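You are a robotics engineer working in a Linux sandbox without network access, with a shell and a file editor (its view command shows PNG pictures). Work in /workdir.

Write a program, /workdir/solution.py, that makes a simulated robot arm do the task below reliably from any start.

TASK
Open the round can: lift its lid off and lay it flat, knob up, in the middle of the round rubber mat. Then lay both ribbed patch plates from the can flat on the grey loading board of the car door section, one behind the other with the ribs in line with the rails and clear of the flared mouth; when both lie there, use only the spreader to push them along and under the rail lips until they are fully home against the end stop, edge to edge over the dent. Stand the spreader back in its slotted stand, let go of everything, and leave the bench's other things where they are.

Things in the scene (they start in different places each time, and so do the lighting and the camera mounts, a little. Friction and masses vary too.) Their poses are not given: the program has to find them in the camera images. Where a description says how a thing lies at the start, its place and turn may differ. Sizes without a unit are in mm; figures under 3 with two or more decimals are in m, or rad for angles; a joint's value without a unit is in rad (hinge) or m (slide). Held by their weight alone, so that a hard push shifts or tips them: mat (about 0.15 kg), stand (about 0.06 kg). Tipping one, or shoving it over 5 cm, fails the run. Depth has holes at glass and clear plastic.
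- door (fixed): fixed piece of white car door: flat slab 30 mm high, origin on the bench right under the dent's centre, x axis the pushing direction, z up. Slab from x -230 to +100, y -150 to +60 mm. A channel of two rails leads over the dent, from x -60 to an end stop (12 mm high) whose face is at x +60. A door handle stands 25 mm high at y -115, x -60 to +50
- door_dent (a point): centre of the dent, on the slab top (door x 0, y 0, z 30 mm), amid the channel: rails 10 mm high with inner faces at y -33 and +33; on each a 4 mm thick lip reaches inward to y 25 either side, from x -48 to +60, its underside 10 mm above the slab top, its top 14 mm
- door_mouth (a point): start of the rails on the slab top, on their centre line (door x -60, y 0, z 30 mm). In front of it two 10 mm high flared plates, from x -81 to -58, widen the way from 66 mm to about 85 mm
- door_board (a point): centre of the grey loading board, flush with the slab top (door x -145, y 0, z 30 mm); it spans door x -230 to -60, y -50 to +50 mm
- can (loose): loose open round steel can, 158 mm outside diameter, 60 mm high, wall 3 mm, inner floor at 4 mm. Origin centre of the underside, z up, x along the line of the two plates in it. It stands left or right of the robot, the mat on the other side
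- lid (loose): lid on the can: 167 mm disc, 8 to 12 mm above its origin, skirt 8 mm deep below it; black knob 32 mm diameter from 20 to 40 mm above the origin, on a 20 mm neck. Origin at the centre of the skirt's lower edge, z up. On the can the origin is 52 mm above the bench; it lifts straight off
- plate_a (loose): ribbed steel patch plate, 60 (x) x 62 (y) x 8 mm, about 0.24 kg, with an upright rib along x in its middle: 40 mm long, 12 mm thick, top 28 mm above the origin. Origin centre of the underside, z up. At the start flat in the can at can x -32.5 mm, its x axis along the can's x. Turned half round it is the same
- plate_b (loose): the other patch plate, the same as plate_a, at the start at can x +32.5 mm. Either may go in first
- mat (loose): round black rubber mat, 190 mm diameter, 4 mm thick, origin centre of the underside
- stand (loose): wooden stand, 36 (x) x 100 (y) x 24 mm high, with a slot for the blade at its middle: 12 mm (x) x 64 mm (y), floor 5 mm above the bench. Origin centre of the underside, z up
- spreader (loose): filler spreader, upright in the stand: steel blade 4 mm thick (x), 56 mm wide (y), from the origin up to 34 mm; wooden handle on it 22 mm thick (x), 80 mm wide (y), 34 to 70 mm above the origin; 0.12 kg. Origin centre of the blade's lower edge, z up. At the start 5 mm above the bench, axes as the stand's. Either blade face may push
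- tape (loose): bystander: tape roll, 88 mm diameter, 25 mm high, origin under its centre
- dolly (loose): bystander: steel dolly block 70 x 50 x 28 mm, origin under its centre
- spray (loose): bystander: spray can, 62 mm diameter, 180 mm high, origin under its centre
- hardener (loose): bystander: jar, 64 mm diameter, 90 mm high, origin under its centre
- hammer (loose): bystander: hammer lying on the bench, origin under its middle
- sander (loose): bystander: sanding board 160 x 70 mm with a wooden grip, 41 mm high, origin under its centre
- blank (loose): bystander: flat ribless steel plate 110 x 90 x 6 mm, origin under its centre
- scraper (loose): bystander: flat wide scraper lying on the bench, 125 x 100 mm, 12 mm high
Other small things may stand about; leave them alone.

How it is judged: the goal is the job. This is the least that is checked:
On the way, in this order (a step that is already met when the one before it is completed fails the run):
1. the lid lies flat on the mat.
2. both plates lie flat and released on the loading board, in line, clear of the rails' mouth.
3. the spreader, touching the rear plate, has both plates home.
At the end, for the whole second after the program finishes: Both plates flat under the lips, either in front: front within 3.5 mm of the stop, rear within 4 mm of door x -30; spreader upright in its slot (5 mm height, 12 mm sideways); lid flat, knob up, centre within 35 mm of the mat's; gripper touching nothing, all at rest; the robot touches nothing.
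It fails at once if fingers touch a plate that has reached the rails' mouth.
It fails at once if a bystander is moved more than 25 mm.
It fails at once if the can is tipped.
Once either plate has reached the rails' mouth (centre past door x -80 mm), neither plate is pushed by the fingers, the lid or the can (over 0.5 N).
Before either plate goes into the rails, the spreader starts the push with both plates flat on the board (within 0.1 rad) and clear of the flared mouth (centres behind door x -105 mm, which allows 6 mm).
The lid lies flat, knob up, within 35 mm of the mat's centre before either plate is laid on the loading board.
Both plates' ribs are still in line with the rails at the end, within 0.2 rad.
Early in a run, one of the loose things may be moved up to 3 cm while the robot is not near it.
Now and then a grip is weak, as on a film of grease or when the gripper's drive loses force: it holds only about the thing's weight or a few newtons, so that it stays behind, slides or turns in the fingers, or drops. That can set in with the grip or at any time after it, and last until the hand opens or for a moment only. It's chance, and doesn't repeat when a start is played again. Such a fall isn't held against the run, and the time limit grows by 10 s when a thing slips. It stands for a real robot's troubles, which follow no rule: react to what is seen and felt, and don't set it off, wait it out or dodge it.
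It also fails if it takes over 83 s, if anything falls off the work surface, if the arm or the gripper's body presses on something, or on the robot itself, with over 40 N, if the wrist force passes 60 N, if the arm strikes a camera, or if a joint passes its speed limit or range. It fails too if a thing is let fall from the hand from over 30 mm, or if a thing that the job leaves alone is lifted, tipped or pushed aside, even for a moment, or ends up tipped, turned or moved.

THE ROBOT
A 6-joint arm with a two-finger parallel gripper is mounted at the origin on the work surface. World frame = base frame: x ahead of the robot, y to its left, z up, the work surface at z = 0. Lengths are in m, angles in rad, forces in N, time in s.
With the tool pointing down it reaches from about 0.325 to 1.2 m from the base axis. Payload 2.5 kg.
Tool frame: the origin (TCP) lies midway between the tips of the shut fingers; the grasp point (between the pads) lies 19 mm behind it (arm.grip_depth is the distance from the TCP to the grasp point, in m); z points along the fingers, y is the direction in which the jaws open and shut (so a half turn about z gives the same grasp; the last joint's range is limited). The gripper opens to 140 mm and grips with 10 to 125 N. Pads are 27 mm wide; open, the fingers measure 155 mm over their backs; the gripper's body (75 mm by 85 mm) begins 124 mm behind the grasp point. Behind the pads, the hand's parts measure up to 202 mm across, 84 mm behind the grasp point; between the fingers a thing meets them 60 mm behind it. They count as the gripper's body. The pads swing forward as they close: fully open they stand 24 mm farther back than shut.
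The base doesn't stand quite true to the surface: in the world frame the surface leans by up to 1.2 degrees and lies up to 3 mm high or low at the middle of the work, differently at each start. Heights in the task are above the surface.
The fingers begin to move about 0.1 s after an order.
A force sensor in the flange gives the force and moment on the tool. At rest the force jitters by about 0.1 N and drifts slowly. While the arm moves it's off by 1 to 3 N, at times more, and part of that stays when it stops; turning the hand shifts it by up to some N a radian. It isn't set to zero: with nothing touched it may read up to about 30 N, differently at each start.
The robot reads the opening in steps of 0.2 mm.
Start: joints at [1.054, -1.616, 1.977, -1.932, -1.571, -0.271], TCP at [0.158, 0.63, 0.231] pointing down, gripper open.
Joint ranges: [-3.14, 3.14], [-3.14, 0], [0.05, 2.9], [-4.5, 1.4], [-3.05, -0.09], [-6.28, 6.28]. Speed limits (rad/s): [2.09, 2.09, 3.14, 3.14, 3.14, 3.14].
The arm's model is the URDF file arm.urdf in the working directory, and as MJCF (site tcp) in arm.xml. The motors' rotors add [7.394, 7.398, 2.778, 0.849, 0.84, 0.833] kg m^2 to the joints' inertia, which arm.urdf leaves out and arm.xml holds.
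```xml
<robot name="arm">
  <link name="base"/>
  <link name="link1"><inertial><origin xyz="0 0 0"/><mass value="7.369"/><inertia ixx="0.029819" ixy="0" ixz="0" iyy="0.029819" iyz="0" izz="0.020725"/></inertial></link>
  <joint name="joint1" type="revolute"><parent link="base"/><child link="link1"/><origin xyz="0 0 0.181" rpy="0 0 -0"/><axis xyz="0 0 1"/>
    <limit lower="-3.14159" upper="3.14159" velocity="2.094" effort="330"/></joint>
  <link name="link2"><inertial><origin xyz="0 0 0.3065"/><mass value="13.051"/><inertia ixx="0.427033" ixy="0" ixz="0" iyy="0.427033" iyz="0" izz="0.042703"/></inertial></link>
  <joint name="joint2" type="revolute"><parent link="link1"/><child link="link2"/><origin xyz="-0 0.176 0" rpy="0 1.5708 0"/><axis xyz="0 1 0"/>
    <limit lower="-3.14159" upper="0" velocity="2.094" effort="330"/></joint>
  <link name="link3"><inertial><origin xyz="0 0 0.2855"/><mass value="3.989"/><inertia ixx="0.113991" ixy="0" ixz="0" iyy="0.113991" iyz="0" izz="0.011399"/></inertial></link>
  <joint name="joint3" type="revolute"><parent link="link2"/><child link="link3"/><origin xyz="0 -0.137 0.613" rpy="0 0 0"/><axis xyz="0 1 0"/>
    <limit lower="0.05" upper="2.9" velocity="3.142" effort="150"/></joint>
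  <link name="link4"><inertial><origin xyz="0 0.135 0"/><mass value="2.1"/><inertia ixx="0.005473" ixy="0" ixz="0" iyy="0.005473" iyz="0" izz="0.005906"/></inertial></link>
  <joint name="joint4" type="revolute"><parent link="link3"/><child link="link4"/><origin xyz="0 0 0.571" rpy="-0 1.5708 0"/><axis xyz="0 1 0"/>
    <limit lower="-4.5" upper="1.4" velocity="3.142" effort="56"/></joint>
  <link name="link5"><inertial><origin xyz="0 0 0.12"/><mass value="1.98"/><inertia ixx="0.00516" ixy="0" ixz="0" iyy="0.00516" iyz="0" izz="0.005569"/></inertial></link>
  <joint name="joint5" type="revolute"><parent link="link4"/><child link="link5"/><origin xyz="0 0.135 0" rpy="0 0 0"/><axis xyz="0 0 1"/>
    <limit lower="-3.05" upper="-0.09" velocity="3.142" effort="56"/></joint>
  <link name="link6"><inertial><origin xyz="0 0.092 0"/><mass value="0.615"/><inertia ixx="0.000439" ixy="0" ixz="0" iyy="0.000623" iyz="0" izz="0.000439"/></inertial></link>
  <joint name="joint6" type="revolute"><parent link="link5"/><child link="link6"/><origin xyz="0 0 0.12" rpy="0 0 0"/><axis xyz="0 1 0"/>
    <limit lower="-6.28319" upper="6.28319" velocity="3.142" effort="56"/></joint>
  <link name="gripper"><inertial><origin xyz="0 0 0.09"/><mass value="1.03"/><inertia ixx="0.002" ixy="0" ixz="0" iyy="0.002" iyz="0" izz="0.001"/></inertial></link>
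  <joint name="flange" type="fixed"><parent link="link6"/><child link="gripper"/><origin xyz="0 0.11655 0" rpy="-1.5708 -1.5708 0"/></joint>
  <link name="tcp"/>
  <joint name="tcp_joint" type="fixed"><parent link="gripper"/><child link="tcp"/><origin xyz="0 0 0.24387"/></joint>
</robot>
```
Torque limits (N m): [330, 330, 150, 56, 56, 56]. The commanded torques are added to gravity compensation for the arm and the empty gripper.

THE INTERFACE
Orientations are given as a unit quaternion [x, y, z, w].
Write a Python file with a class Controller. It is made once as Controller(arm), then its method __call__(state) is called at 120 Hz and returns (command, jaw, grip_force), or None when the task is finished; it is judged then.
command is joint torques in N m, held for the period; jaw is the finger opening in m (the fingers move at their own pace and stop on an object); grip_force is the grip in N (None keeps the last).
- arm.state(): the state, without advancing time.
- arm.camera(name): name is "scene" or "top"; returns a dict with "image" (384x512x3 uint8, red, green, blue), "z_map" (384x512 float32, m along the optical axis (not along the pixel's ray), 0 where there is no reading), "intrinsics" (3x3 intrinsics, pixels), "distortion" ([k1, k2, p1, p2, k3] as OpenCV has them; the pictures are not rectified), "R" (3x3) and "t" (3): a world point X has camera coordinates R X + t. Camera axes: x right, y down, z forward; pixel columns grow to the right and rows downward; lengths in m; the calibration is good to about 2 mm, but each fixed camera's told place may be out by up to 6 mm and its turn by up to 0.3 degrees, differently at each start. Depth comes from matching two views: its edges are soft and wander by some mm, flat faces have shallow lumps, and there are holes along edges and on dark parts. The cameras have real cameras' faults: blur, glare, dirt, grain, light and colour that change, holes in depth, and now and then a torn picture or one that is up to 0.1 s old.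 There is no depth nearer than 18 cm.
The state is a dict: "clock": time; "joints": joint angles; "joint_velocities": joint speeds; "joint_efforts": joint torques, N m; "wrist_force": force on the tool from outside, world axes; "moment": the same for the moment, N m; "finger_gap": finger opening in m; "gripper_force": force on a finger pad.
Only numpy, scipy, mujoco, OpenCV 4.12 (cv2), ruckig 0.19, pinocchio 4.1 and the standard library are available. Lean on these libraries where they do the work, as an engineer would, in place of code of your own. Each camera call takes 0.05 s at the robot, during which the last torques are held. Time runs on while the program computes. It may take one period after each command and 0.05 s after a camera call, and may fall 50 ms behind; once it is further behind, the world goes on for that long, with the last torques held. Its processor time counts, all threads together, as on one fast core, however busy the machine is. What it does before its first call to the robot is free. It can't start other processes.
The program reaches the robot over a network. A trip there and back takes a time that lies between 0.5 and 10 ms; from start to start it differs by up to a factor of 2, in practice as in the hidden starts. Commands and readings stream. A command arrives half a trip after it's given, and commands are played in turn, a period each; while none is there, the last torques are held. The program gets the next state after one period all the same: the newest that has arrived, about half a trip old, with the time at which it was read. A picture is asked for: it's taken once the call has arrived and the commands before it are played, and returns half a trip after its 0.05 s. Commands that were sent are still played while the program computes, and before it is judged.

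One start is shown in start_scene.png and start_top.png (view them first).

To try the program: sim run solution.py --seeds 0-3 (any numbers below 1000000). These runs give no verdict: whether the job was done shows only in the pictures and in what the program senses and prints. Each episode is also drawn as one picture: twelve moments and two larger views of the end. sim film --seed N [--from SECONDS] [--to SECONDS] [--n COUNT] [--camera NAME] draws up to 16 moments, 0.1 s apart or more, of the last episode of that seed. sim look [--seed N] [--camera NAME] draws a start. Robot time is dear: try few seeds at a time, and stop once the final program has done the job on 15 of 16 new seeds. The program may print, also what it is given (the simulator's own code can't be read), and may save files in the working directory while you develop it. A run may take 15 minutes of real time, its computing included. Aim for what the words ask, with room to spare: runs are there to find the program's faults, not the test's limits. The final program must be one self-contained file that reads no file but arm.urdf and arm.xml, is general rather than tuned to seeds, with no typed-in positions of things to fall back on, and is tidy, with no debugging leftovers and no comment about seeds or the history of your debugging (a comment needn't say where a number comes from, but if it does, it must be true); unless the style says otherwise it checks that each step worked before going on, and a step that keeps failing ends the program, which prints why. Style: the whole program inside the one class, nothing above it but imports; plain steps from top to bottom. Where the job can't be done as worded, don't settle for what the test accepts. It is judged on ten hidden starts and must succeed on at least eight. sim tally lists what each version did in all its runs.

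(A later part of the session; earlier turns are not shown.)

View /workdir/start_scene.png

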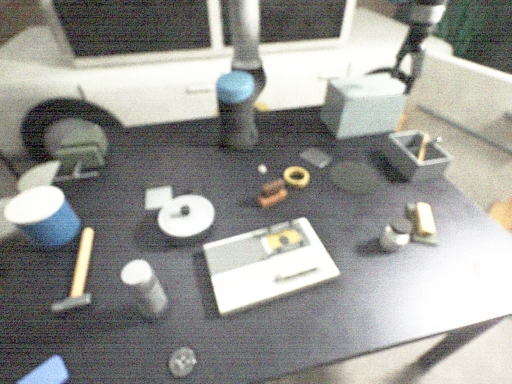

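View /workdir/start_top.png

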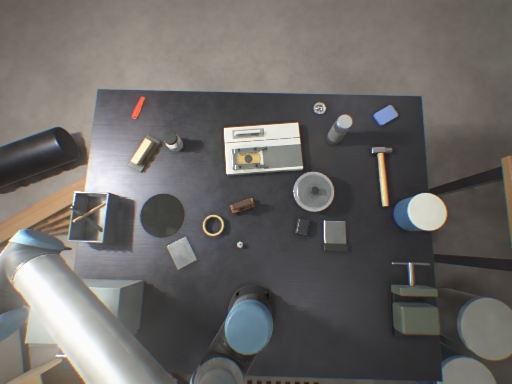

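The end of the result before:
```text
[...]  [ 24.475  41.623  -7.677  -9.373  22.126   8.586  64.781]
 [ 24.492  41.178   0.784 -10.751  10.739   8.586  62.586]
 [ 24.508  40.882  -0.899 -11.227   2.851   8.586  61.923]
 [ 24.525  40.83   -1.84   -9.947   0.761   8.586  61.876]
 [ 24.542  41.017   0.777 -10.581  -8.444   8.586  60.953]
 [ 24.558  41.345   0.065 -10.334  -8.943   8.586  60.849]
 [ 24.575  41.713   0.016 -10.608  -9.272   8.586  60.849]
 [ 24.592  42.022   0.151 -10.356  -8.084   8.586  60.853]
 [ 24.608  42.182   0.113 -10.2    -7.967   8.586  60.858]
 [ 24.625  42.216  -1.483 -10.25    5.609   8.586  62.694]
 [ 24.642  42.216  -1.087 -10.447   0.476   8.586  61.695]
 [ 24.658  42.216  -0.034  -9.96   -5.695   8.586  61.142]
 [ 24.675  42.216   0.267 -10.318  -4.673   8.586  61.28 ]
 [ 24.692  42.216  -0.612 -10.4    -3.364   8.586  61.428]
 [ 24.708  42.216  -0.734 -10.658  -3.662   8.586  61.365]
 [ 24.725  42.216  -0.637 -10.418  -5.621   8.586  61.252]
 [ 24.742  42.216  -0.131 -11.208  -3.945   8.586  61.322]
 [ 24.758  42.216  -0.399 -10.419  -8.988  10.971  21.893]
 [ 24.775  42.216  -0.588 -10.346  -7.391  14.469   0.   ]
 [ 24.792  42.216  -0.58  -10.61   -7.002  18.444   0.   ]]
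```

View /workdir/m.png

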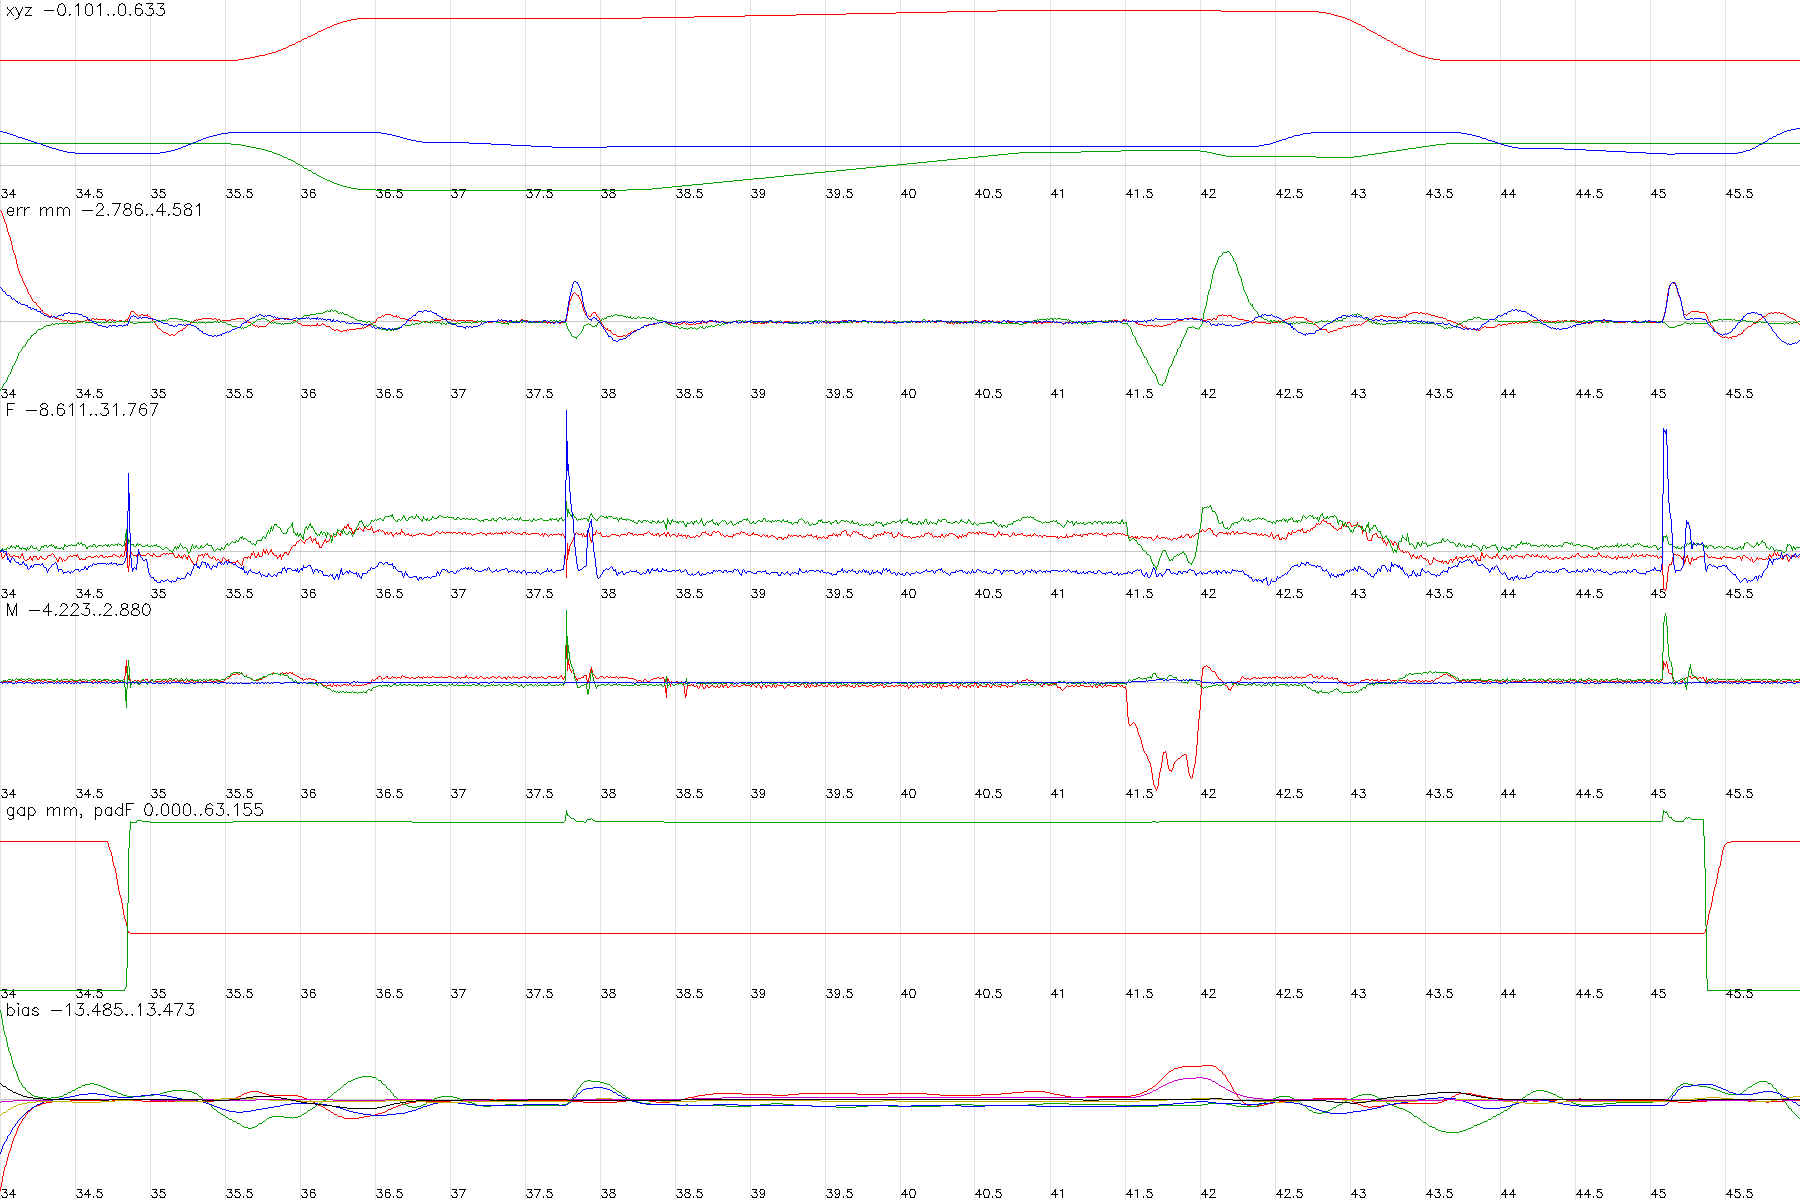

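```bash
cd /workdir; cat > edit1.py <<'E'
s=open('solution.py').read()
def between(a,b,new):
    global s
    i=s.index(a);j=s.index(b,i);s=s[:i]+new+s[j:]
def rep(a,b):
    global s
    assert s.count(a)==1,(a,s.count(a));s=s.replace(a,b)
rep("import os\n\n","")
between("    DT = 1 / 120","    # Shapes in mm",'''    class Retry(Exception):
        """A step went wrong in a way that another attempt may mend."""

    DT = 1 / 120
    TRIES = 5
    HOVER = 0.15                # fingertip height from which the cameras see under the hand
    GRIP_FORCE = 50.0
    PAD_HALF_WIDTH = 0.0135
    SLAB = 0.030                # height of the door's top
    FRONT_SLOT = -0.119         # door x of the front plate on the board
    PITCH = 0.067               # from the front plate to the rear one on the board
    BLADE_HOME = -0.062         # door x of the blade's middle with both plates home
    SEEN = 0.7                  # least support for a thing to count as seen
    DAMPING = np.array([6.0, 6.0, 3.0, 0.7, 0.7, 0.7])
    BIAS_LIMIT = np.array([15.0, 15.0, 10.0, 5.0, 5.0, 5.0])
    # Top speed and acceleration of the tool.
    FREE, CARRY, NEAR = (0.55, 1.8), (0.35, 1.0), (0.2, 1.0)
    # Per thing: fingertip height above its origin, its top, width gripped, opening to approach with.
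    GRIPS = {"lid": (0.017, 0.040, 0.032, 0.066), "plate": (0.012, 0.028, 0.012, 0.044),
             "spreader": (0.042, 0.070, 0.022, 0.064)}
''')
rep('''        self.cameras = {}
''','''        self.lost = set()                    # things that are only somewhere near that pose
        self.held = None
        self.held_gap = 0.0
        self.slot_offset = np.zeros(3)       # where the blade is, seen from the tool, beyond its planned place
        self.cameras = {}
''')
rep("# holding a steady torque, so that long pauses are safe","# floating without torque, so that long pauses are safe")
rep("return self.bias.copy() if self.resting","return np.zeros(6) if self.resting")
rep('''        yield from self.move_lid()
        yield from self.load_plates()
        yield from self.push_plates()
''','''        yield from self.attempt("lay the lid on the mat", self.move_lid)
        self.find_plates()
        self.track(("stand", "spreader"), (0, 1, 3), wide=True)
        yield from self.attempt("lay the plates on the board", self.load_plates)
        yield from self.attempt("push the plates home", self.push_plates)
        yield from self.attempt("stand the spreader in its slot", self.return_spreader)
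        self.check_plates_home()

    def attempt(self, aim, step):
        for _ in range(self.TRIES):
            try:
                return (yield from step())
            except self.Retry as reason:
                print(f"{self.state['clock']:.1f} s: {reason}")
        raise RuntimeError(f"could not {aim} in {self.TRIES} attempts")
''')
rep('''        self.q = np.array(self.state["joints"])
        self.qd = np.zeros(6)
        self.level''','''        self.level''')
rep("        self.data.qpos[:] = self.q\n        columns","        self.data.qpos[:] = self.state[\"joints\"]\n        columns")
rep('''        self.find_mat()
        yield
        self.restart_plan(self.tool_pose(self.q))
''','''        self.find_mat()
        self.target = self.tool_pose(self.state["joints"])
''')
between("    def touch_off","    def clear_height",'''    def touch_off(self):
        """Feel the empty channel's floor, lips and end stop to tie the cameras to the arm."""
        self.jaw = 0.0
        along_x, along_y = self.door_axis(0), self.door_axis(1)
        across = self.near_yaw(self.pose["door"][3] + np.pi / 2)
        yield from self.move_z(0.27, blend=0.03)
        yield from self.move([*self.on_door(0.025, 0, 0)[:2], 0.22, across, 0, 0], blend=0.15)
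        yield from self.move_z(self.SLAB + 0.03, blend=0.01)
        yield from self.move_z(self.SLAB + 0.012, self.NEAR)
        floor = yield from self.feel([0, 0, -1], 0.024, speed=0.02)
        if floor is None:
            raise RuntimeError("the channel's floor is not where the cameras saw it")
        yield from self.move_z(floor[2] + 0.004)
        middle, lips = self.target.copy(), []
        for side in (1, -1):
            lip = yield from self.feel(side * along_y, 0.026, speed=0.025)
            if lip is None:
                raise RuntimeError("the rail lips are not where the cameras saw them")
            lips.append(self.in_door(lip)[1])
            yield from self.move(middle)
        if abs(lips[0] - lips[1] + 2 * self.PAD_HALF_WIDTH - 0.050) > 0.004:
            raise RuntimeError("the gap felt between the rail lips has the wrong width")
        off_y = np.mean(lips)
        yield from self.move_z(floor[2] + 0.022, blend=0.004)
        yield from self.move([*self.on_door(0.033, off_y, floor[2] + 0.022)[:3], across - np.pi / 2, 0, 0])
        yield from self.move_z(floor[2] + 0.003)
        stop = yield from self.feel(along_x, 0.028, speed=0.025)
        if stop is None:
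            raise RuntimeError("the end stop is not where the cameras saw it")
        off_x = self.in_door(stop)[0] + self.PAD_HALF_WIDTH - 0.060
        yield from self.move_by(-0.005 * along_x)
        error = off_x * along_x + off_y * along_y + [0, 0, floor[2] - self.SLAB]
        self.note("touch", error)
        self.shift -= error
        self.restart_plan(self.target - [*error, 0, 0, 0])

    def move_lid(self):
        if "lid" not in self.lost:
            yield from self.hover(self.pose["lid"], self.target[3])
            yield from self.look()
            self.confirm(("can", "lid") if self.pose["lid"][2] > 0.04 else ("lid",), (0, 1))
        if "lid" in self.lost:
            yield from self.search("lid")
        self.find_mat()
        self.pose["lid"] = self.compose(self.pose["lid"], [0, 0, 0, self.target[3] - self.pose["lid"][3], 0, 0])
        yield from self.pick("lid")
        yield from self.put("lid", np.r_[self.pose["mat"][:2], 0.004, self.target[3], 0, 0])
        off = self.pose["lid"] - self.pose["mat"]
        if np.hypot(off[0], off[1]) > 0.02 or off[2] > 0.01 or self.lean("lid") > 0.1:
            raise self.Retry("the lid is not flat in the middle of the mat")

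    def load_plates(self):
        for _ in self.PLATES:
            name = self.next_plate()
            if name is None:
                break
            if name not in self.lost:
                yield from self.hover(self.pose[name], self.pose[name][3])
                yield from self.look()
                self.confirm_plate(name)
            if name in self.lost:
                yield from self.search(name)
            x, y = self.in_door(self.pose[name])[:2]
            if -0.085 < x < 0.06 and abs(y) < 0.04:
                raise RuntimeError(f"{name} lies at the rails, where the fingers may not touch it")
            yield from self.pick(name)
            slot = self.FRONT_SLOT
            if name == "plate 2" and self.loaded("plate 1"):
                slot = self.in_door(self.pose["plate 1"])[0]
            yield from self.put(name, self.on_door(slot - self.PITCH * self.PLATES.index(name), 0, self.SLAB))
            if name == "plate 2" and self.track(("plate 1",), (0, 1, 3)) < self.SEEN:
                self.lost.add("plate 1")
            self.note(name, self.in_door(self.pose[name]))
            if not self.loaded(name):
                raise self.Retry(f"{name} does not lie in its place on the board")
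        if self.next_plate():
            raise self.Retry("the plates do not both lie in line on the board")

    def next_plate(self):
        """The plate to fetch next: a lost one, else the upper one, else the first; None when both are loaded."""
        waiting = [name for name in self.PLATES if not self.loaded(name)]
        return max(waiting, key=lambda name: (name in self.lost, round(self.pose[name][2] / 0.01)), default=None)

    def loaded(self, name):
        x, y, z, yaw = self.in_door(self.pose[name])[:4]
        rear, front = (-0.127, -0.112) if name == "plate 1" else (-0.198, -0.172)
        return (name not in self.lost and rear < x < front and abs(y) < 0.006 and abs(z - self.SLAB) < 0.004
                and abs(np.sin(yaw)) < 0.2 and self.lean(name) < 0.1)

    def push_plates(self):
        along, across = self.door_axis(0), self.door_axis(1)
        if self.held is None:
            yield from self.take_spreader()
        rear = self.in_door(self.pose["plate 2"])[0]
        start = self.on_door(rear - 0.040, 0, self.SLAB + self.GRIPS["spreader"][0])
        start[3] = self.near_yaw(start[3] + np.pi / 2)
        yield from self.carry(start)
        early = yield from self.set_down(start[2])
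        self.note("blade", early)
        if abs(early) > 0.002 or not self.grip_is_firm():
            yield from self.reseat(start[2])
        yield from self.move_by([0, 0, 0.0025])

        for _ in range(3):
            yield from self.wait(0.08)
            zero = self.force.copy()
            try:
                travel = self.BLADE_HOME - 0.005 - self.in_door(self.target)[0]
                hit = yield from self.feel(along, travel, speed=0.06, limit=10, zero=zero)
                if hit is None:
                    hit = yield from self.feel(along, 0.013, speed=0.015, limit=7, zero=zero)
            finally:
                self.follow_blade()
            sideways = (self.force - zero) @ across
            self.note("home", None if hit is None else self.in_door(hit), sideways, self.grip_is_firm())
            home = hit is not None and abs(self.in_door(hit)[0] - self.BLADE_HOME) < 0.002
            firm = self.grip_is_firm()
            yield from self.move_by(-0.012 * along, self.NEAR)
            if home and firm:
                yield from self.move_by(-0.012 * along, self.NEAR, blend=0.004)
                return
            if hit is None or not firm:
                yield from self.feel([0, 0, -1], 0.006)
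                yield from self.reseat(start[2])
                yield from self.move_by([0, 0, 0.0025])
            else:
                yield from self.move_by(0.004 * np.sign(sideways) * across, self.NEAR)
        raise self.Retry("the plates stopped short of home")

    def follow_blade(self):
        """Move the believed plates along with the blade."""
        x = self.in_door(np.array(self.plan.current_position))[0] + 0.032
        for name, ahead, home in (("plate 2", 0.0, -0.030), ("plate 1", 0.060, 0.030)):
            x_now = min(max(self.in_door(self.pose[name])[0], x + ahead), home)
            self.pose[name] = self.on_door(x_now, 0, self.SLAB)

    def return_spreader(self):
        if self.held is None:
            yield from self.take_spreader()
        goal = self.compose(self.pose["stand"], [0, 0, 0.005 + self.GRIPS["spreader"][0], np.pi / 2, 0, 0])
        goal[3] = self.near_yaw(goal[3])
        yield from self.carry(goal)
        early = yield from self.insert(goal)
        if abs(early) > 0.002 or not self.grip_is_firm():
            yield from self.reseat(goal[2])
        yield from self.release(0.05)
        self.pose["spreader"] = self.compose(self.pose["stand"], [0, 0, 0.005, 0, 0, 0])
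        yield from self.move_z(self.HOVER)
        yield from self.look()
        if self.track(("spreader",), (0, 1)) < self.SEEN:
            self.lost.add("spreader")
            raise self.Retry("the spreader is not to be seen upright in its stand")
        off = self.relative(self.pose["stand"], self.pose["spreader"])
        self.note("in stand", off)
        if abs(off[0]) > 0.007 or abs(off[1]) > 0.009:
            raise self.Retry("the spreader leans in its stand")

    def check_plates_home(self):
        seen = self.track(self.PLATES, (0, 1))
        self.note("final", self.in_door(self.pose["plate 1"]))
        if seen < 0.5 or abs(self.in_door(self.pose["plate 1"])[0] - 0.030) > 0.008:
            raise RuntimeError("the plates were felt to be home, but the cameras do not show them there")

    # ------------------------------------------------------------------ the spreader

    def take_spreader(self):
        """Grip the upright spreader across its handle, standing it up first if it has fallen."""
        if "spreader" not in self.lost:
            yield from self.hover(self.pose["spreader"], self.pose["spreader"][3] + np.pi / 2)
            yield from self.look()
            self.confirm(("stand", "spreader"), (0, 1, 3))
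        if "spreader" in self.lost:
            yield from self.search("spreader")
        if self.lean("spreader") > 0.8:
            yield from self.stand_spreader_up()
        x, y, z = self.relative(self.pose["stand"], self.compose(self.pose["spreader"], [0, 0, 0.05, 0, 0, 0]))[:3]
        if abs(x) < 0.02 and abs(y) < 0.015 and z < 0.063:
            self.pose["spreader"] = self.compose(self.pose["stand"], [0, np.clip(y, -0.004, 0.004), 0.005, 0, 0, 0])
        yield from self.pick("spreader", np.pi / 2)

    def stand_spreader_up(self):
        """Take the lying spreader by its handle's ends with a slanting hand and stand it in the slot."""
        lying = self.pose["spreader"]
        if self.matrix(lying)[2, 0] < 0:
            lying = self.compose(lying, [0, 0, 0, np.pi, 0, 0])
        for slant in (0.8, 0.95, 1.1):
            in_hand = np.array([0.002, 0, 0.050, 0, slant, 0])
            grasp = self.compose(lying, in_hand)
            arm = grasp[:3] + np.outer(np.linspace(0.06, 0.36, 11), self.matrix(grasp)[:, 2])
            if np.hypot(*arm[-1, :2]) > 0.34 and cKDTree(self.clutter).query(arm)[0].min() > 0.08:
                break
        else:
            raise RuntimeError("the spreader has fallen where the hand cannot stand it up")
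        grasp[2] += 0.005        # the pads stand farther back when this far open
        grasp[:3] -= 0.006 * self.matrix(grasp)[:, 2]
        yield from self.grasp("spreader", grasp, 0.080, 0.1)
        outwards = np.pi * (self.matrix(self.pose["stand"])[:2, 0] @ self.pose["stand"][:2] < 0)
        slot = self.compose(self.pose["stand"], [0, 0, 0.005, outwards, 0, 0])
        goal = self.near_pose(self.compose(slot, self.relative(lying, grasp)))
        yield from self.move_z(self.HOVER, self.CARRY)
        yield from self.move([*goal[:2], self.HOVER, *goal[3:]], self.CARRY)
        yield from self.insert(goal)
        yield from self.release(0.1)
        self.pose["spreader"] = slot
        yield from self.move_by(0.05 * self.matrix(goal)[:, 2], self.NEAR)
        yield from self.search("spreader")
        if self.lean("spreader") > 0.8:
            raise self.Retry("the spreader fell over again")

    def insert(self, goal):
        """Lower the blade into the slot, feeling about for it if it lands on the stand."""
        axes = self.matrix(self.pose["stand"])
        for x, y in ((0, 0), (0, 6), (0, -6), (6, 0), (-6, 0), (0, 12), (0, -12), (11, 0), (-11, 0)):
            place = goal[:3] + axes @ [x, y, 0] / 1000
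            yield from self.move([*place[:2], *self.target[2:]], self.NEAR)
            early = yield from self.set_down(goal[2])
            self.note("slot", early)
            if early < 0.015:
                return early
            yield from self.move_by([0, 0, 0.004], self.NEAR)
        yield from self.move([*goal[:2], *self.target[2:]], self.NEAR)
        return (yield from self.set_down(goal[2]))

    def reseat(self, z):
        """With the blade resting on something, loosen the jaws round the handle and grip it anew at height z."""
        print(f"{self.state['clock']:.1f} s: the spreader is loose or has shifted; gripping it anew")
        yield from self.release(0.032)
        yield from self.move_z(z, self.NEAR)
        yield from self.close_on("spreader", self.GRIPS["spreader"][2])

    # ------------------------------------------------------------------ handling

    def hover(self, over, yaw):
        """Bring the empty hand above a place."""
        clear = self.clear_height([self.target[:2], over[:2]]) + 0.02
        height = max(self.HOVER, clear)
        if self.target[2] < clear:
            yield from self.move_z(height, blend=max(0.005, height - clear))
        yield from self.move([*over[:2], height, self.near_yaw(yaw), 0, 0])

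    def pick(self, name, yaw=0.0):
        """Grip a thing from above, with the jaws turned by `yaw` from its y axis."""
        tip, _, width, opening = self.GRIPS[name.split()[0]]
        if self.lean(name) > 0.8:
            raise RuntimeError(f"{name} has fallen over and cannot be gripped from above")
        yield from self.grasp(name, self.compose(self.pose[name], [0, 0, tip, yaw, 0, 0]), width, opening)

    def grasp(self, name, pose, width, opening):
        pose = self.near_pose(pose)
        back = np.r_[self.matrix(pose)[:, 2], 0, 0, 0]
        self.jaw = opening
        above = pose + 0.035 * back
        if np.linalg.norm(above[:2] - self.target[:2]) > 0.04:
            yield from self.hover(above, pose[3])
        yield from self.move([*above[:2], self.target[2], *above[3:]], blend=0.001)
        yield from self.grip(opening)
        yield from self.move(above, self.NEAR)
        if (yield from self.feel(-back[:3], 0.035, speed=0.05, limit=8)) is not None:
            self.lost.add(name)
            raise self.Retry(f"the fingers met something on the way down to the {name}")
        yield from self.close_on(name, width)

    def close_on(self, name, width):
        """Close the jaws; if the grip feels weak, open them and close them again."""
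        for _ in range(3):
            yield from self.grip(0.0)
            self.held_gap = self.state["finger_gap"]
            self.note(name, "gap", self.held_gap, self.state["gripper_force"])
            if abs(self.held_gap - width + 0.002) > 0.005:
                break
            if self.grip_is_firm():
                self.held = name
                return
            yield from self.grip(width + 0.012)
        yield from self.grip(width + 0.02)
        self.lost.add(name)
        raise self.Retry(f"no firm grip on the {name}")

    def grip_is_firm(self):
        return (self.state["gripper_force"] > 0.5 * self.GRIP_FORCE
                and abs(self.state["finger_gap"] - self.held_gap) < 0.001)

    def check_held(self):
        if self.held and self.state["finger_gap"] < self.held_gap - 0.005:
            name, self.held = self.held, None
            self.target = np.array(self.plan.current_position)
            self.pose[name] = np.r_[self.target[:2], 0.02, 0, 0, 0]
            self.lost.add(name)
            raise self.Retry(f"the {name} slipped out of the fingers")

    def put(self, name, place):
        """Carry the held thing to a place, set it down, let go and see where it lies."""
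        tip, _, width, _ = self.GRIPS[name.split()[0]]
        goal = np.array([*place[:2], place[2] + tip, self.near_yaw(place[3]), 0, 0])
        yield from self.carry(goal)
        early = yield from self.set_down(goal[2])
        self.note(name, "down", early, self.state["finger_gap"], self.state["gripper_force"])
        yield from self.release(width + 0.024)
        self.pose[name] = np.array(place)
        yield from self.move_z(self.HOVER)
        yield from self.look()
        if self.track((name,), (0, 1) if name == "lid" else (0, 1, 3)) < self.SEEN or abs(early) > 0.004:
            yield from self.search(name)

    def carry(self, goal):
        """Lift the held thing and take it to above the tool pose `goal`."""
        kind = self.held.split()[0]
        via = self.best_via(self.target[:2], goal[:2], kind)
        height = self.clear_height([self.target[:2], via, goal[:2]]) + self.GRIPS[kind][0]
        half_turn = (self.target[3] + goal[3]) / 2
        yield from self.move_z(height, self.CARRY, blend=0.008)
        yield from self.move([*via, height, half_turn, 0, 0], self.CARRY, blend=0.07)
        yield from self.move([*goal[:2], height, *goal[3:]], self.CARRY, blend=0.002)

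    def set_down(self, z):
        """Lower until the held thing touches, as it should at tool height z. Returns how much higher it did."""
        tip, top = self.GRIPS[self.held.split()[0]][:2]
        yield from self.move_z(min(self.target[2], z + top - tip + 0.002), self.NEAR)
        yield from self.wait(0.08)
        zero = self.force.copy()
        touch = yield from self.feel([0, 0, -1], self.target[2] - z - 0.003, speed=0.035, zero=zero)
        if touch is None:
            touch = yield from self.feel([0, 0, -1], 0.007, zero=zero)
        return (self.target if touch is None else touch)[2] - z

    def release(self, opening):
        self.held = None
        yield from self.grip(opening)

    def grip(self, opening):
        """Work the jaws and wait until they stand still."""
        self.jaw = opening
        gaps = []
        while abs(self.state["finger_gap"] - opening) > 0.002 and len(gaps) < 300:
            gaps.append(self.state["finger_gap"])
            if len(gaps) > 30 and np.ptp(gaps[-12:]) < 0.0003:
                break
            yield

    def note(self, *what):
        print(f"  {self.state['clock']:.1f}", *[np.round(w, 4) if isinstance(w, float) else w for w in what])

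''')
rep('''    def clear_height(self, route, radius):
        """Lowest safe height along a route, for something of the given radius."""''','''    def clear_height(self, route):
        """Lowest height at which the hand and its load pass over everything along a route."""''')
rep("< radius + 0.03\n","< 0.12\n")
rep('''goal, radius, kind):
        """Midpoint of a short route that passes over as little as possible that a fall could upset."""
''','''goal, kind):
        """Midpoint of a short route that passes over as little as possible that a fall could upset."""
        margin = 0.13 if kind == "lid" else 0.09
''')
rep("(radius + 0.04)","margin")
rep('''        speed, acceleration = pace
''','''        speed, acceleration = pace
        if self.resting:
            yield
            self.wake()
''')
rep('''        self.resting = self.arrived = False
        while not self.arrived:
            yield
''','''        self.arrived = False
        while not self.arrived:
            yield
            self.check_held()
''')
between("    def feel(","    def wait(",'''    def feel(self, direction, reach, speed=0.015, limit=4.0, zero=None):
        """Creep along a direction until something resists. Returns the tool's pose there, or None."""
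        direction = np.array(direction, float)
        if zero is None:
            yield from self.wait(0.08)
            zero = self.force.copy()
        if not (yield from self.move_by(reach * direction, (speed, 0.5),
                                        stop=lambda: (zero - self.force) @ direction > limit)):
            return None
        touch = self.tool_pose(self.state["joints"])
        here = np.array(self.plan.current_position)
        here[:3] += direction * ((touch - here)[:3] @ direction)
        yield from self.move(here, (0.05, 2.5))
        return touch

''')
rep('''    def restart_plan(self''','''    def wake(self):
        """Take up control again from wherever the resting arm is."""
        self.q, self.qd, self.bias = np.array(self.state["joints"]), np.zeros(6), np.zeros(6)
        pose = self.tool_pose(self.q)
        pose[3] += 2 * np.pi * np.round((self.target[3] - pose[3]) / (2 * np.pi))
        self.restart_plan(pose)
        self.resting = False

    def restart_plan(self''')
rep('''    def servo(self''','''    def near_pose(self, pose):
        """The tool pose giving the same grasp whose yaw is nearest to the present one."""
        yaw = self.near_yaw(pose[3])
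        return np.r_[pose[:3], yaw, pose[4:] * np.sign(np.cos(yaw - pose[3]))]

    def servo(self''')
rep('''        return self.inertia_times(qdd + omega ** 2 * error + 1.6 * omega * error_rate) + coriolis + self.bias

    BIAS_LIMIT = np.array([20, 20, 12, 5, 5, 5.0])
''','''        drive = self.inertia_times(qdd + omega ** 2 * error + 1.6 * omega * error_rate)
        return drive + coriolis + self.DAMPING * qd + self.bias
''')
rep('''    def door_axis(self''','''    def lean(self, name):
        return np.arccos(np.clip(self.matrix(self.pose[name])[2, 2], -1, 1))

    def door_axis(self''')
rep("yield from self.wait(0.12)\n        self.resting","yield from self.wait(0.2)\n        self.resting")
rep('''"turn": fix @ turn, "lens": lens}''','''"turn": fix @ turn, "lens": lens, "clutter": np.full((rows, columns), np.inf)}''')
between('''        print("first"''',"    def find_blob",'''        for group, freedoms in ((("can", "lid"), (0, 1)), (("stand", "spreader"), (0, 1, 3))):
            if self.track(group, freedoms) < self.SEEN:
                raise RuntimeError(f"the {group[1]} is not to be seen")

        clutter = []
        for view in self.views:
            points = self.cloud(view)
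            local = (points - self.pose["door"][:3]) @ self.matrix(self.pose["door"])
            other = (abs(points - [0.62, 0, 0.11]) < [0.36, 0.72, 0.104]).all(axis=2)
            other &= (abs(local[..., :2] + [0.065, 0.045]) > [0.18, 0.12]).any(axis=2)
            other &= np.linalg.norm(points[..., :2] - self.pose["can"][:2], axis=2) > 0.1
            other &= np.linalg.norm(points[..., :2] - self.pose["stand"][:2], axis=2) > 0.065
            other = cv2.morphologyEx(other.astype(np.uint8), cv2.MORPH_OPEN, np.ones((3, 3))) > 0
            view["clutter"][other] = view["depth"][other]
            clutter.append(points[other & (points[..., 2] > 0.011)])
        self.clutter = 0.01 * np.unique(np.round(np.vstack(clutter) / 0.01), axis=0)

''')
between('''        if "mat" in self.pose:''',"    # ------------------------------------------------------------------ fitting",'''        least = 1.2
        if "mat" in self.pose:
            distance = np.hypot(x - self.pose["mat"][0], y - self.pose["mat"][1])
            least = max(least, score.flat[distance.argmin()] + 0.4)
            score[distance > 0.045] = 0
        score[y * self.pose["can"][1] > 0] = 0
        best = score.argmax()
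        self.note("mat", score.max(), least, x.flat[best], y.flat[best])
        if score.flat[best] > least:
            self.pose["mat"] = np.r_[x.flat[best], y.flat[best], 0, 0, 0, 0]
        if "mat" not in self.pose:
            raise RuntimeError("the mat is not to be seen")

    def find_plates(self):
        """Find the line of the two plates in the open can."""
        can = self.pose["can"].copy()
        self.track(("can",), (0, 1), wide=True)
        if np.linalg.norm(self.pose["can"][:2] - can[:2]) > 0.003:
            can = self.pose["can"]
        options = []
        for yaw in np.arange(0, np.pi, np.pi / 18):
            turned = np.r_[can[:3], yaw, 0, 0]
            options.append({name: self.compose(turned, [x, 0, 0.004, 0, 0, 0])
                            for name, x in zip(self.PLATES, (-0.0325, 0.0325))} | {"can": turned})
        windows = self.windows(can[:3] + [0, 0, 0.02], 0.075)
        self.choose(options, windows)
        self.fit(("can", *self.PLATES), (3,), windows)
        self.note("plates", [round(self.support(name, windows), 2) for name in self.PLATES])
        self.lost |= {name for name in self.PLATES if self.support(name, windows) < self.SEEN}

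    def confirm_plate(self, name):
        """Check a plate from close by, together with the can and the other plate if they are in it."""
        inside = [other for other in self.PLATES
                  if np.linalg.norm(self.pose[other][:3] - self.pose["can"][:3]) < 0.05]
        group = ("can", *[other for other in inside if other != name], name) if name in inside else (name,)
        self.confirm(group, (0, 1))
        if len(group) > 1:
            self.confirm((name,), (0, 1), wide=False)

    def confirm(self, names, freedoms, wide=True):
        """Check a group from close by. The arm hides much, so the earlier poses stand unless it has moved."""
        before = {name: self.pose[name].copy() for name in names}
        if self.track(names, freedoms, wide) < self.SEEN:
            self.lost.add(names[-1])
            self.pose |= before
        elif np.linalg.norm(self.pose[names[0]][:2] - before[names[0]][:2]) < 0.004:
            self.pose |= before

    def track(self, names, freedoms, wide=False):
        """Refit a group of things to the latest views. Returns how well the last one is borne out."""
        radius = {"lid": 0.11, "can": 0.11, "stand": 0.085, "spreader": 0.085}.get(names[0], 0.06)
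        centre = np.mean([self.pose[name][:3] for name in names], axis=0) + [0, 0, 0.02]
        before = self.pose[names[0]].copy()
        if wide:
            steps = np.arange(-3, 4) * 0.011
            options = [{name: self.pose[name] + [x, y, 0, 0, 0, 0] for name in names} for x in steps for y in steps]
            self.choose(options, self.windows(centre, radius + 0.02, fine=False))
            centre += (self.pose[names[0]] - before)[:3]
        windows = self.windows(centre, radius)
        self.fit(names, freedoms, windows)
        self.note("track", names, np.round((self.pose[names[0]] - before)[:4] * 1e3, 1), self.support(names[-1], windows), len(windows))
        return self.support(names[-1], windows)

    def search(self, name):
        """Stand aside and find a thing that may have fallen, in whatever way it has come to lie."""
        self.lost.add(name)
        near = self.pose[name][:3].copy()
        bearing = np.arctan2(near[1], near[0])
        bearing += 0.7 if bearing < 0.1 else -0.75
        yield from self.hover([0.52 * np.cos(bearing), 0.52 * np.sin(bearing)], self.target[3])
        yield from self.look()
        for other in ("can", "stand"):
            if np.linalg.norm(self.pose[other][:2] - near[:2]) < 0.15:
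                self.confirm(("stand", "spreader") if other == "stand" != name == "lid" else (other,),
                             (0, 1) if other == "can" else (0, 1, 3), wide=False)
        self.locate(name, near)
        self.lost.discard(name)

    def locate(self, name, near):
        """Fit a thing to the largest lump near a point that nothing else explains."""
        kind = name.split()[0]
        others = {other: pose for other, pose in self.pose.items() if other != name}
        points = []
        for window in self.windows(np.r_[near[:2], 0.03], 0.22, fine=False):
            lump = window["usable"] & (self.render(others, window) - window["depth"] > 0.006)
            lump = cv2.morphologyEx(lump.astype(np.uint8), cv2.MORPH_OPEN, np.ones((3, 3))) > 0
            points.append(window["origin"] + window["rays"][lump] * window["depth"][lump, None])
        points = np.vstack(points)
        if len(points) < 30:
            raise self.Retry(f"the {name} is not to be seen")
        radius = 0.09 if kind == "lid" else 0.05
        tree = cKDTree(points[:, :2])
        seeds = points[::len(points) // 200 + 1, :2]
        size = tree.query_ball_point(seeds, radius, return_length=True)
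        centre = seeds[np.argmax(size / (1 + (np.linalg.norm(seeds - near[:2], axis=1) / 0.2) ** 2))]
        for _ in range(3):
            lump = points[tree.query_ball_point(centre, radius)]
            centre = lump[:, :2].mean(axis=0)
        top = np.percentile(lump[:, 2], 98)

        # Ways to lie: pitch, roll, the thing's middle, and the height of its top above that middle.
        yaws = [0.0] if kind == "lid" else np.arange(12) * np.pi / 6
        ways = {"lid": [(0, 0, 0.012, 0.026), (0.3, 0, 0.012, 0.026), (-0.3, 0, 0.012, 0.026),
                        (0, 0.3, 0.012, 0.026), (0, -0.3, 0.012, 0.026)],
                "plate": [(0, 0, 0.008, 0.018), (0.4, 0, 0.008, 0.02), (0, 0.4, 0.008, 0.018), (0, 2.45, 0.004, 0.02)],
                "spreader": [(0, 0, 0.045, 0.024), (1.45, 0, 0.04, 0.013)]}[kind]
        coarse = self.windows(np.r_[centre, top - 0.015], radius + 0.02, fine=False)
        fine = self.windows(np.r_[centre, top - 0.015], radius + 0.02, fine=kind != "lid")
        results = []
        for pitch, roll, middle, rise in ways:
            self.choose([{name: self.compose(np.r_[centre, top - rise, yaw, pitch, roll], [0, 0, -middle, 0, 0, 0])}
                         for yaw in yaws], coarse)
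            self.fit((name,), range(6), coarse)
            results.append({name: self.pose[name]})
        self.choose(results, fine)
        self.fit((name,), range(6), fine)
        if self.lean(name) < (0.06 if kind == "lid" else 0.15):
            self.pose[name][4:] = 0
            self.fit((name,), range(4), fine)
        self.note("located", name, self.pose[name], self.support(name, fine))
        if self.support(name, fine) < 0.6:
            self.pose[name] = np.r_[centre, 0.02, 0, 0, 0]
            raise self.Retry(f"cannot make out how the {name} lies")

''')
rep('''"usable": view["usable"][part],
''','''"usable": view["usable"][part],
                                "clutter": view["clutter"][part],
''')
rep("return cv2.GaussianBlur(depth, (0, 0), 1.1)",'return np.minimum(cv2.GaussianBlur(depth, (0, 0), 1.1), window["clutter"])')
between("        freedoms = list(freedoms)","    def support",'''        local = {name: self.relative(self.pose[names[0]], self.pose[name]) for name in names}
        turn = 0.015 if names[0] == "door" else 0.05
        probes = np.diag([0.002, 0.002, 0.002, turn, turn, turn])[list(freedoms)]

        def moved(frame, step):
            spin = Rotation.from_rotvec(step[:2:-1]) * Rotation.from_euler("ZYX", frame[3:])
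            return np.r_[frame[:3] + step[:3], spin.as_euler("ZYX")]

        def placed(frame):
            return {name: self.compose(frame, pose) for name, pose in local.items()}

        frame = self.pose[names[0]]
        for iteration in range(12):
            error = self.misfit(placed(frame), windows)
            sign = (-1) ** iteration
            slopes = sign * np.array([error - self.misfit(placed(moved(frame, sign * probe)), windows)
                                      for probe in probes])
            weighted = slopes / (1 + (error / 0.012) ** 2)
            step = np.linalg.solve(weighted @ slopes.T + 3e-5 * np.eye(len(probes)), weighted @ error)
            frame = moved(frame, np.clip(step, -4, 4) @ probes)
            if abs(step).max() < 0.12:
                break
        self.pose |= placed(frame)

''')
rep('''        for other in ("can", "stand"):
            if np.linalg.norm(self.pose[other][:2] - near[:2]) < 0.15:
                self.confirm(("stand", "spreader") if other == "stand" != name == "lid" else (other,),
                             (0, 1) if other == "can" else (0, 1, 3), wide=False)
        self.locate(name, near)
''','''        self.locate(name, near)
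        if name == "spreader":
            self.confirm(("stand",), (0, 1, 3), wide=False)
''')
rep('''        self.slot_offset = np.zeros(3)       # where the blade is, seen from the tool, beyond its planned place
''','')
open('solution.py','w').write(s)
E
python edit1.py; ./mkdev.sh; time sim run dev.py --seeds 1-4
```

```text
seed 1: stopped at 0.57 s: the program stopped with an error, or used up its computing time (0.57 s, 0.06 s of it while the program computed)
  peaks (forces smoothed over 0.04 s; joint_speed as a share of its limit): {'wrist_N': 0.03, 'joint_speed': 0.0}
  printed:
    Traceback (most recent call last):
      File "/workdir/dev.py", line 1035, in __call__
        s.log.append(np.r_[st['clock'], st['joints'], st['joint_velocities'], s.q, s.qd, r[0], s.bias, s.tilt @ st['wrist_force'], s.tilt @ st['moment'], st['finger_gap'], st['gripper_force'], s.jaw, s.plan.current_position, s.shift])
                                                                              ^^^
    AttributeError: 'Controller' object has no attribute 'q'
      0.1 track ('can', 'lid') [-1.1  4.3  0.   0. ] 0.9254 2
      0.1 track ('stand', 'spreader') [1.6 0.8 0.  6. ] 0.8 2
      0.1 mat 3.8115 1.2 0.472 0.376
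seed 2: stopped at 0.57 s: the program stopped with an error, or used up its computing time (0.57 s, 0.07 s of it while the program computed)
  peaks (forces smoothed over 0.04 s; joint_speed as a share of its limit): {'wrist_N': 0.03, 'joint_speed': 0.0}
  printed:
    Traceback (most recent call last):
      File "/workdir/dev.py", line 1035, in __call__
        s.log.append(np.r_[st['clock'], st['joints'], st['joint_velocities'], s.q, s.qd, r[0], s.bias, s.tilt @ st['wrist_force'], s.tilt @ st['moment'], st['finger_gap'], st['gripper_force'], s.jaw, s.plan.current_position, s.shift])
                                                                              ^^^
    AttributeError: 'Controller' object has no attribute 'q'
      0.1 track ('can', 'lid') [-0.7 -2.1  0.   0. ] 0.9557 2
      0.1 track ('stand', 'spreader') [ -0.1   0.7   0.  -14.3] 0.8674 2
      0.1 mat 3.2634 1.2 0.456 0.228
seed 3: stopped at 0.52 s: the program stopped with an error, or used up its computing time (0.52 s)
  peaks (forces smoothed over 0.04 s; joint_speed as a share of its limit): {'wrist_N': 0.03, 'joint_speed': 0.0}
  printed:
    Traceback (most recent call last):
      File "/workdir/dev.py", line 1035, in __call__
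        s.log.append(np.r_[st['clock'], st['joints'], st['joint_velocities'], s.q, s.qd, r[0], s.bias, s.tilt @ st['wrist_force'], s.tilt @ st['moment'], st['finger_gap'], st['gripper_force'], s.jaw, s.plan.current_position, s.shift])
                                                                              ^^^
    AttributeError: 'Controller' object has no attribute 'q'
      0.1 track ('can', 'lid') [0.7 0.7 0.  0. ] 0.9509 2
      0.1 track ('stand', 'spreader') [    0.3    -3.      0.  -6256.8] 0.8482 2
      0.1 mat 3.5558 1.2 0.532 -0.312
seed 4: stopped at 0.57 s: the program stopped with an error, or used up its computing time (0.57 s, 0.07 s of it while the program computed)
  peaks (forces smoothed over 0.04 s; joint_speed as a share of its limit): {'wrist_N': 0.03, 'joint_speed': 0.0}
  printed:
    Traceback (most recent call last):
      File "/workdir/dev.py", line 1035, in __call__
        s.log.append(np.r_[st['clock'], st['joints'], st['joint_velocities'], s.q, s.qd, r[0], s.bias, s.tilt @ st['wrist_force'], s.tilt @ st['moment'], st['finger_gap'], st['gripper_force'], s.jaw, s.plan.current_position, s.shift])
                                                                              ^^^
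    AttributeError: 'Controller' object has no attribute 'q'
      0.1 track ('can', 'lid') [-5.2  0.7  0.   0. ] 0.9178 2
      0.1 track ('stand', 'spreader') [   -1.2    -1.3     0.  -6281.2] 0.8389 2
      0.1 mat 3.7622 1.2 0.48 -0.304
seed 1 drawn, picture: /workdir/pics/film_13_1.png
seed 2 drawn, picture: /workdir/pics/film_13_2.png
seed 3 drawn, picture: /workdir/pics/film_13_3.png
seed 4 drawn, picture: /workdir/pics/film_13_4.png
4 run

real	0m12.793s
user	0m0.039s
sys	0m0.009s
```

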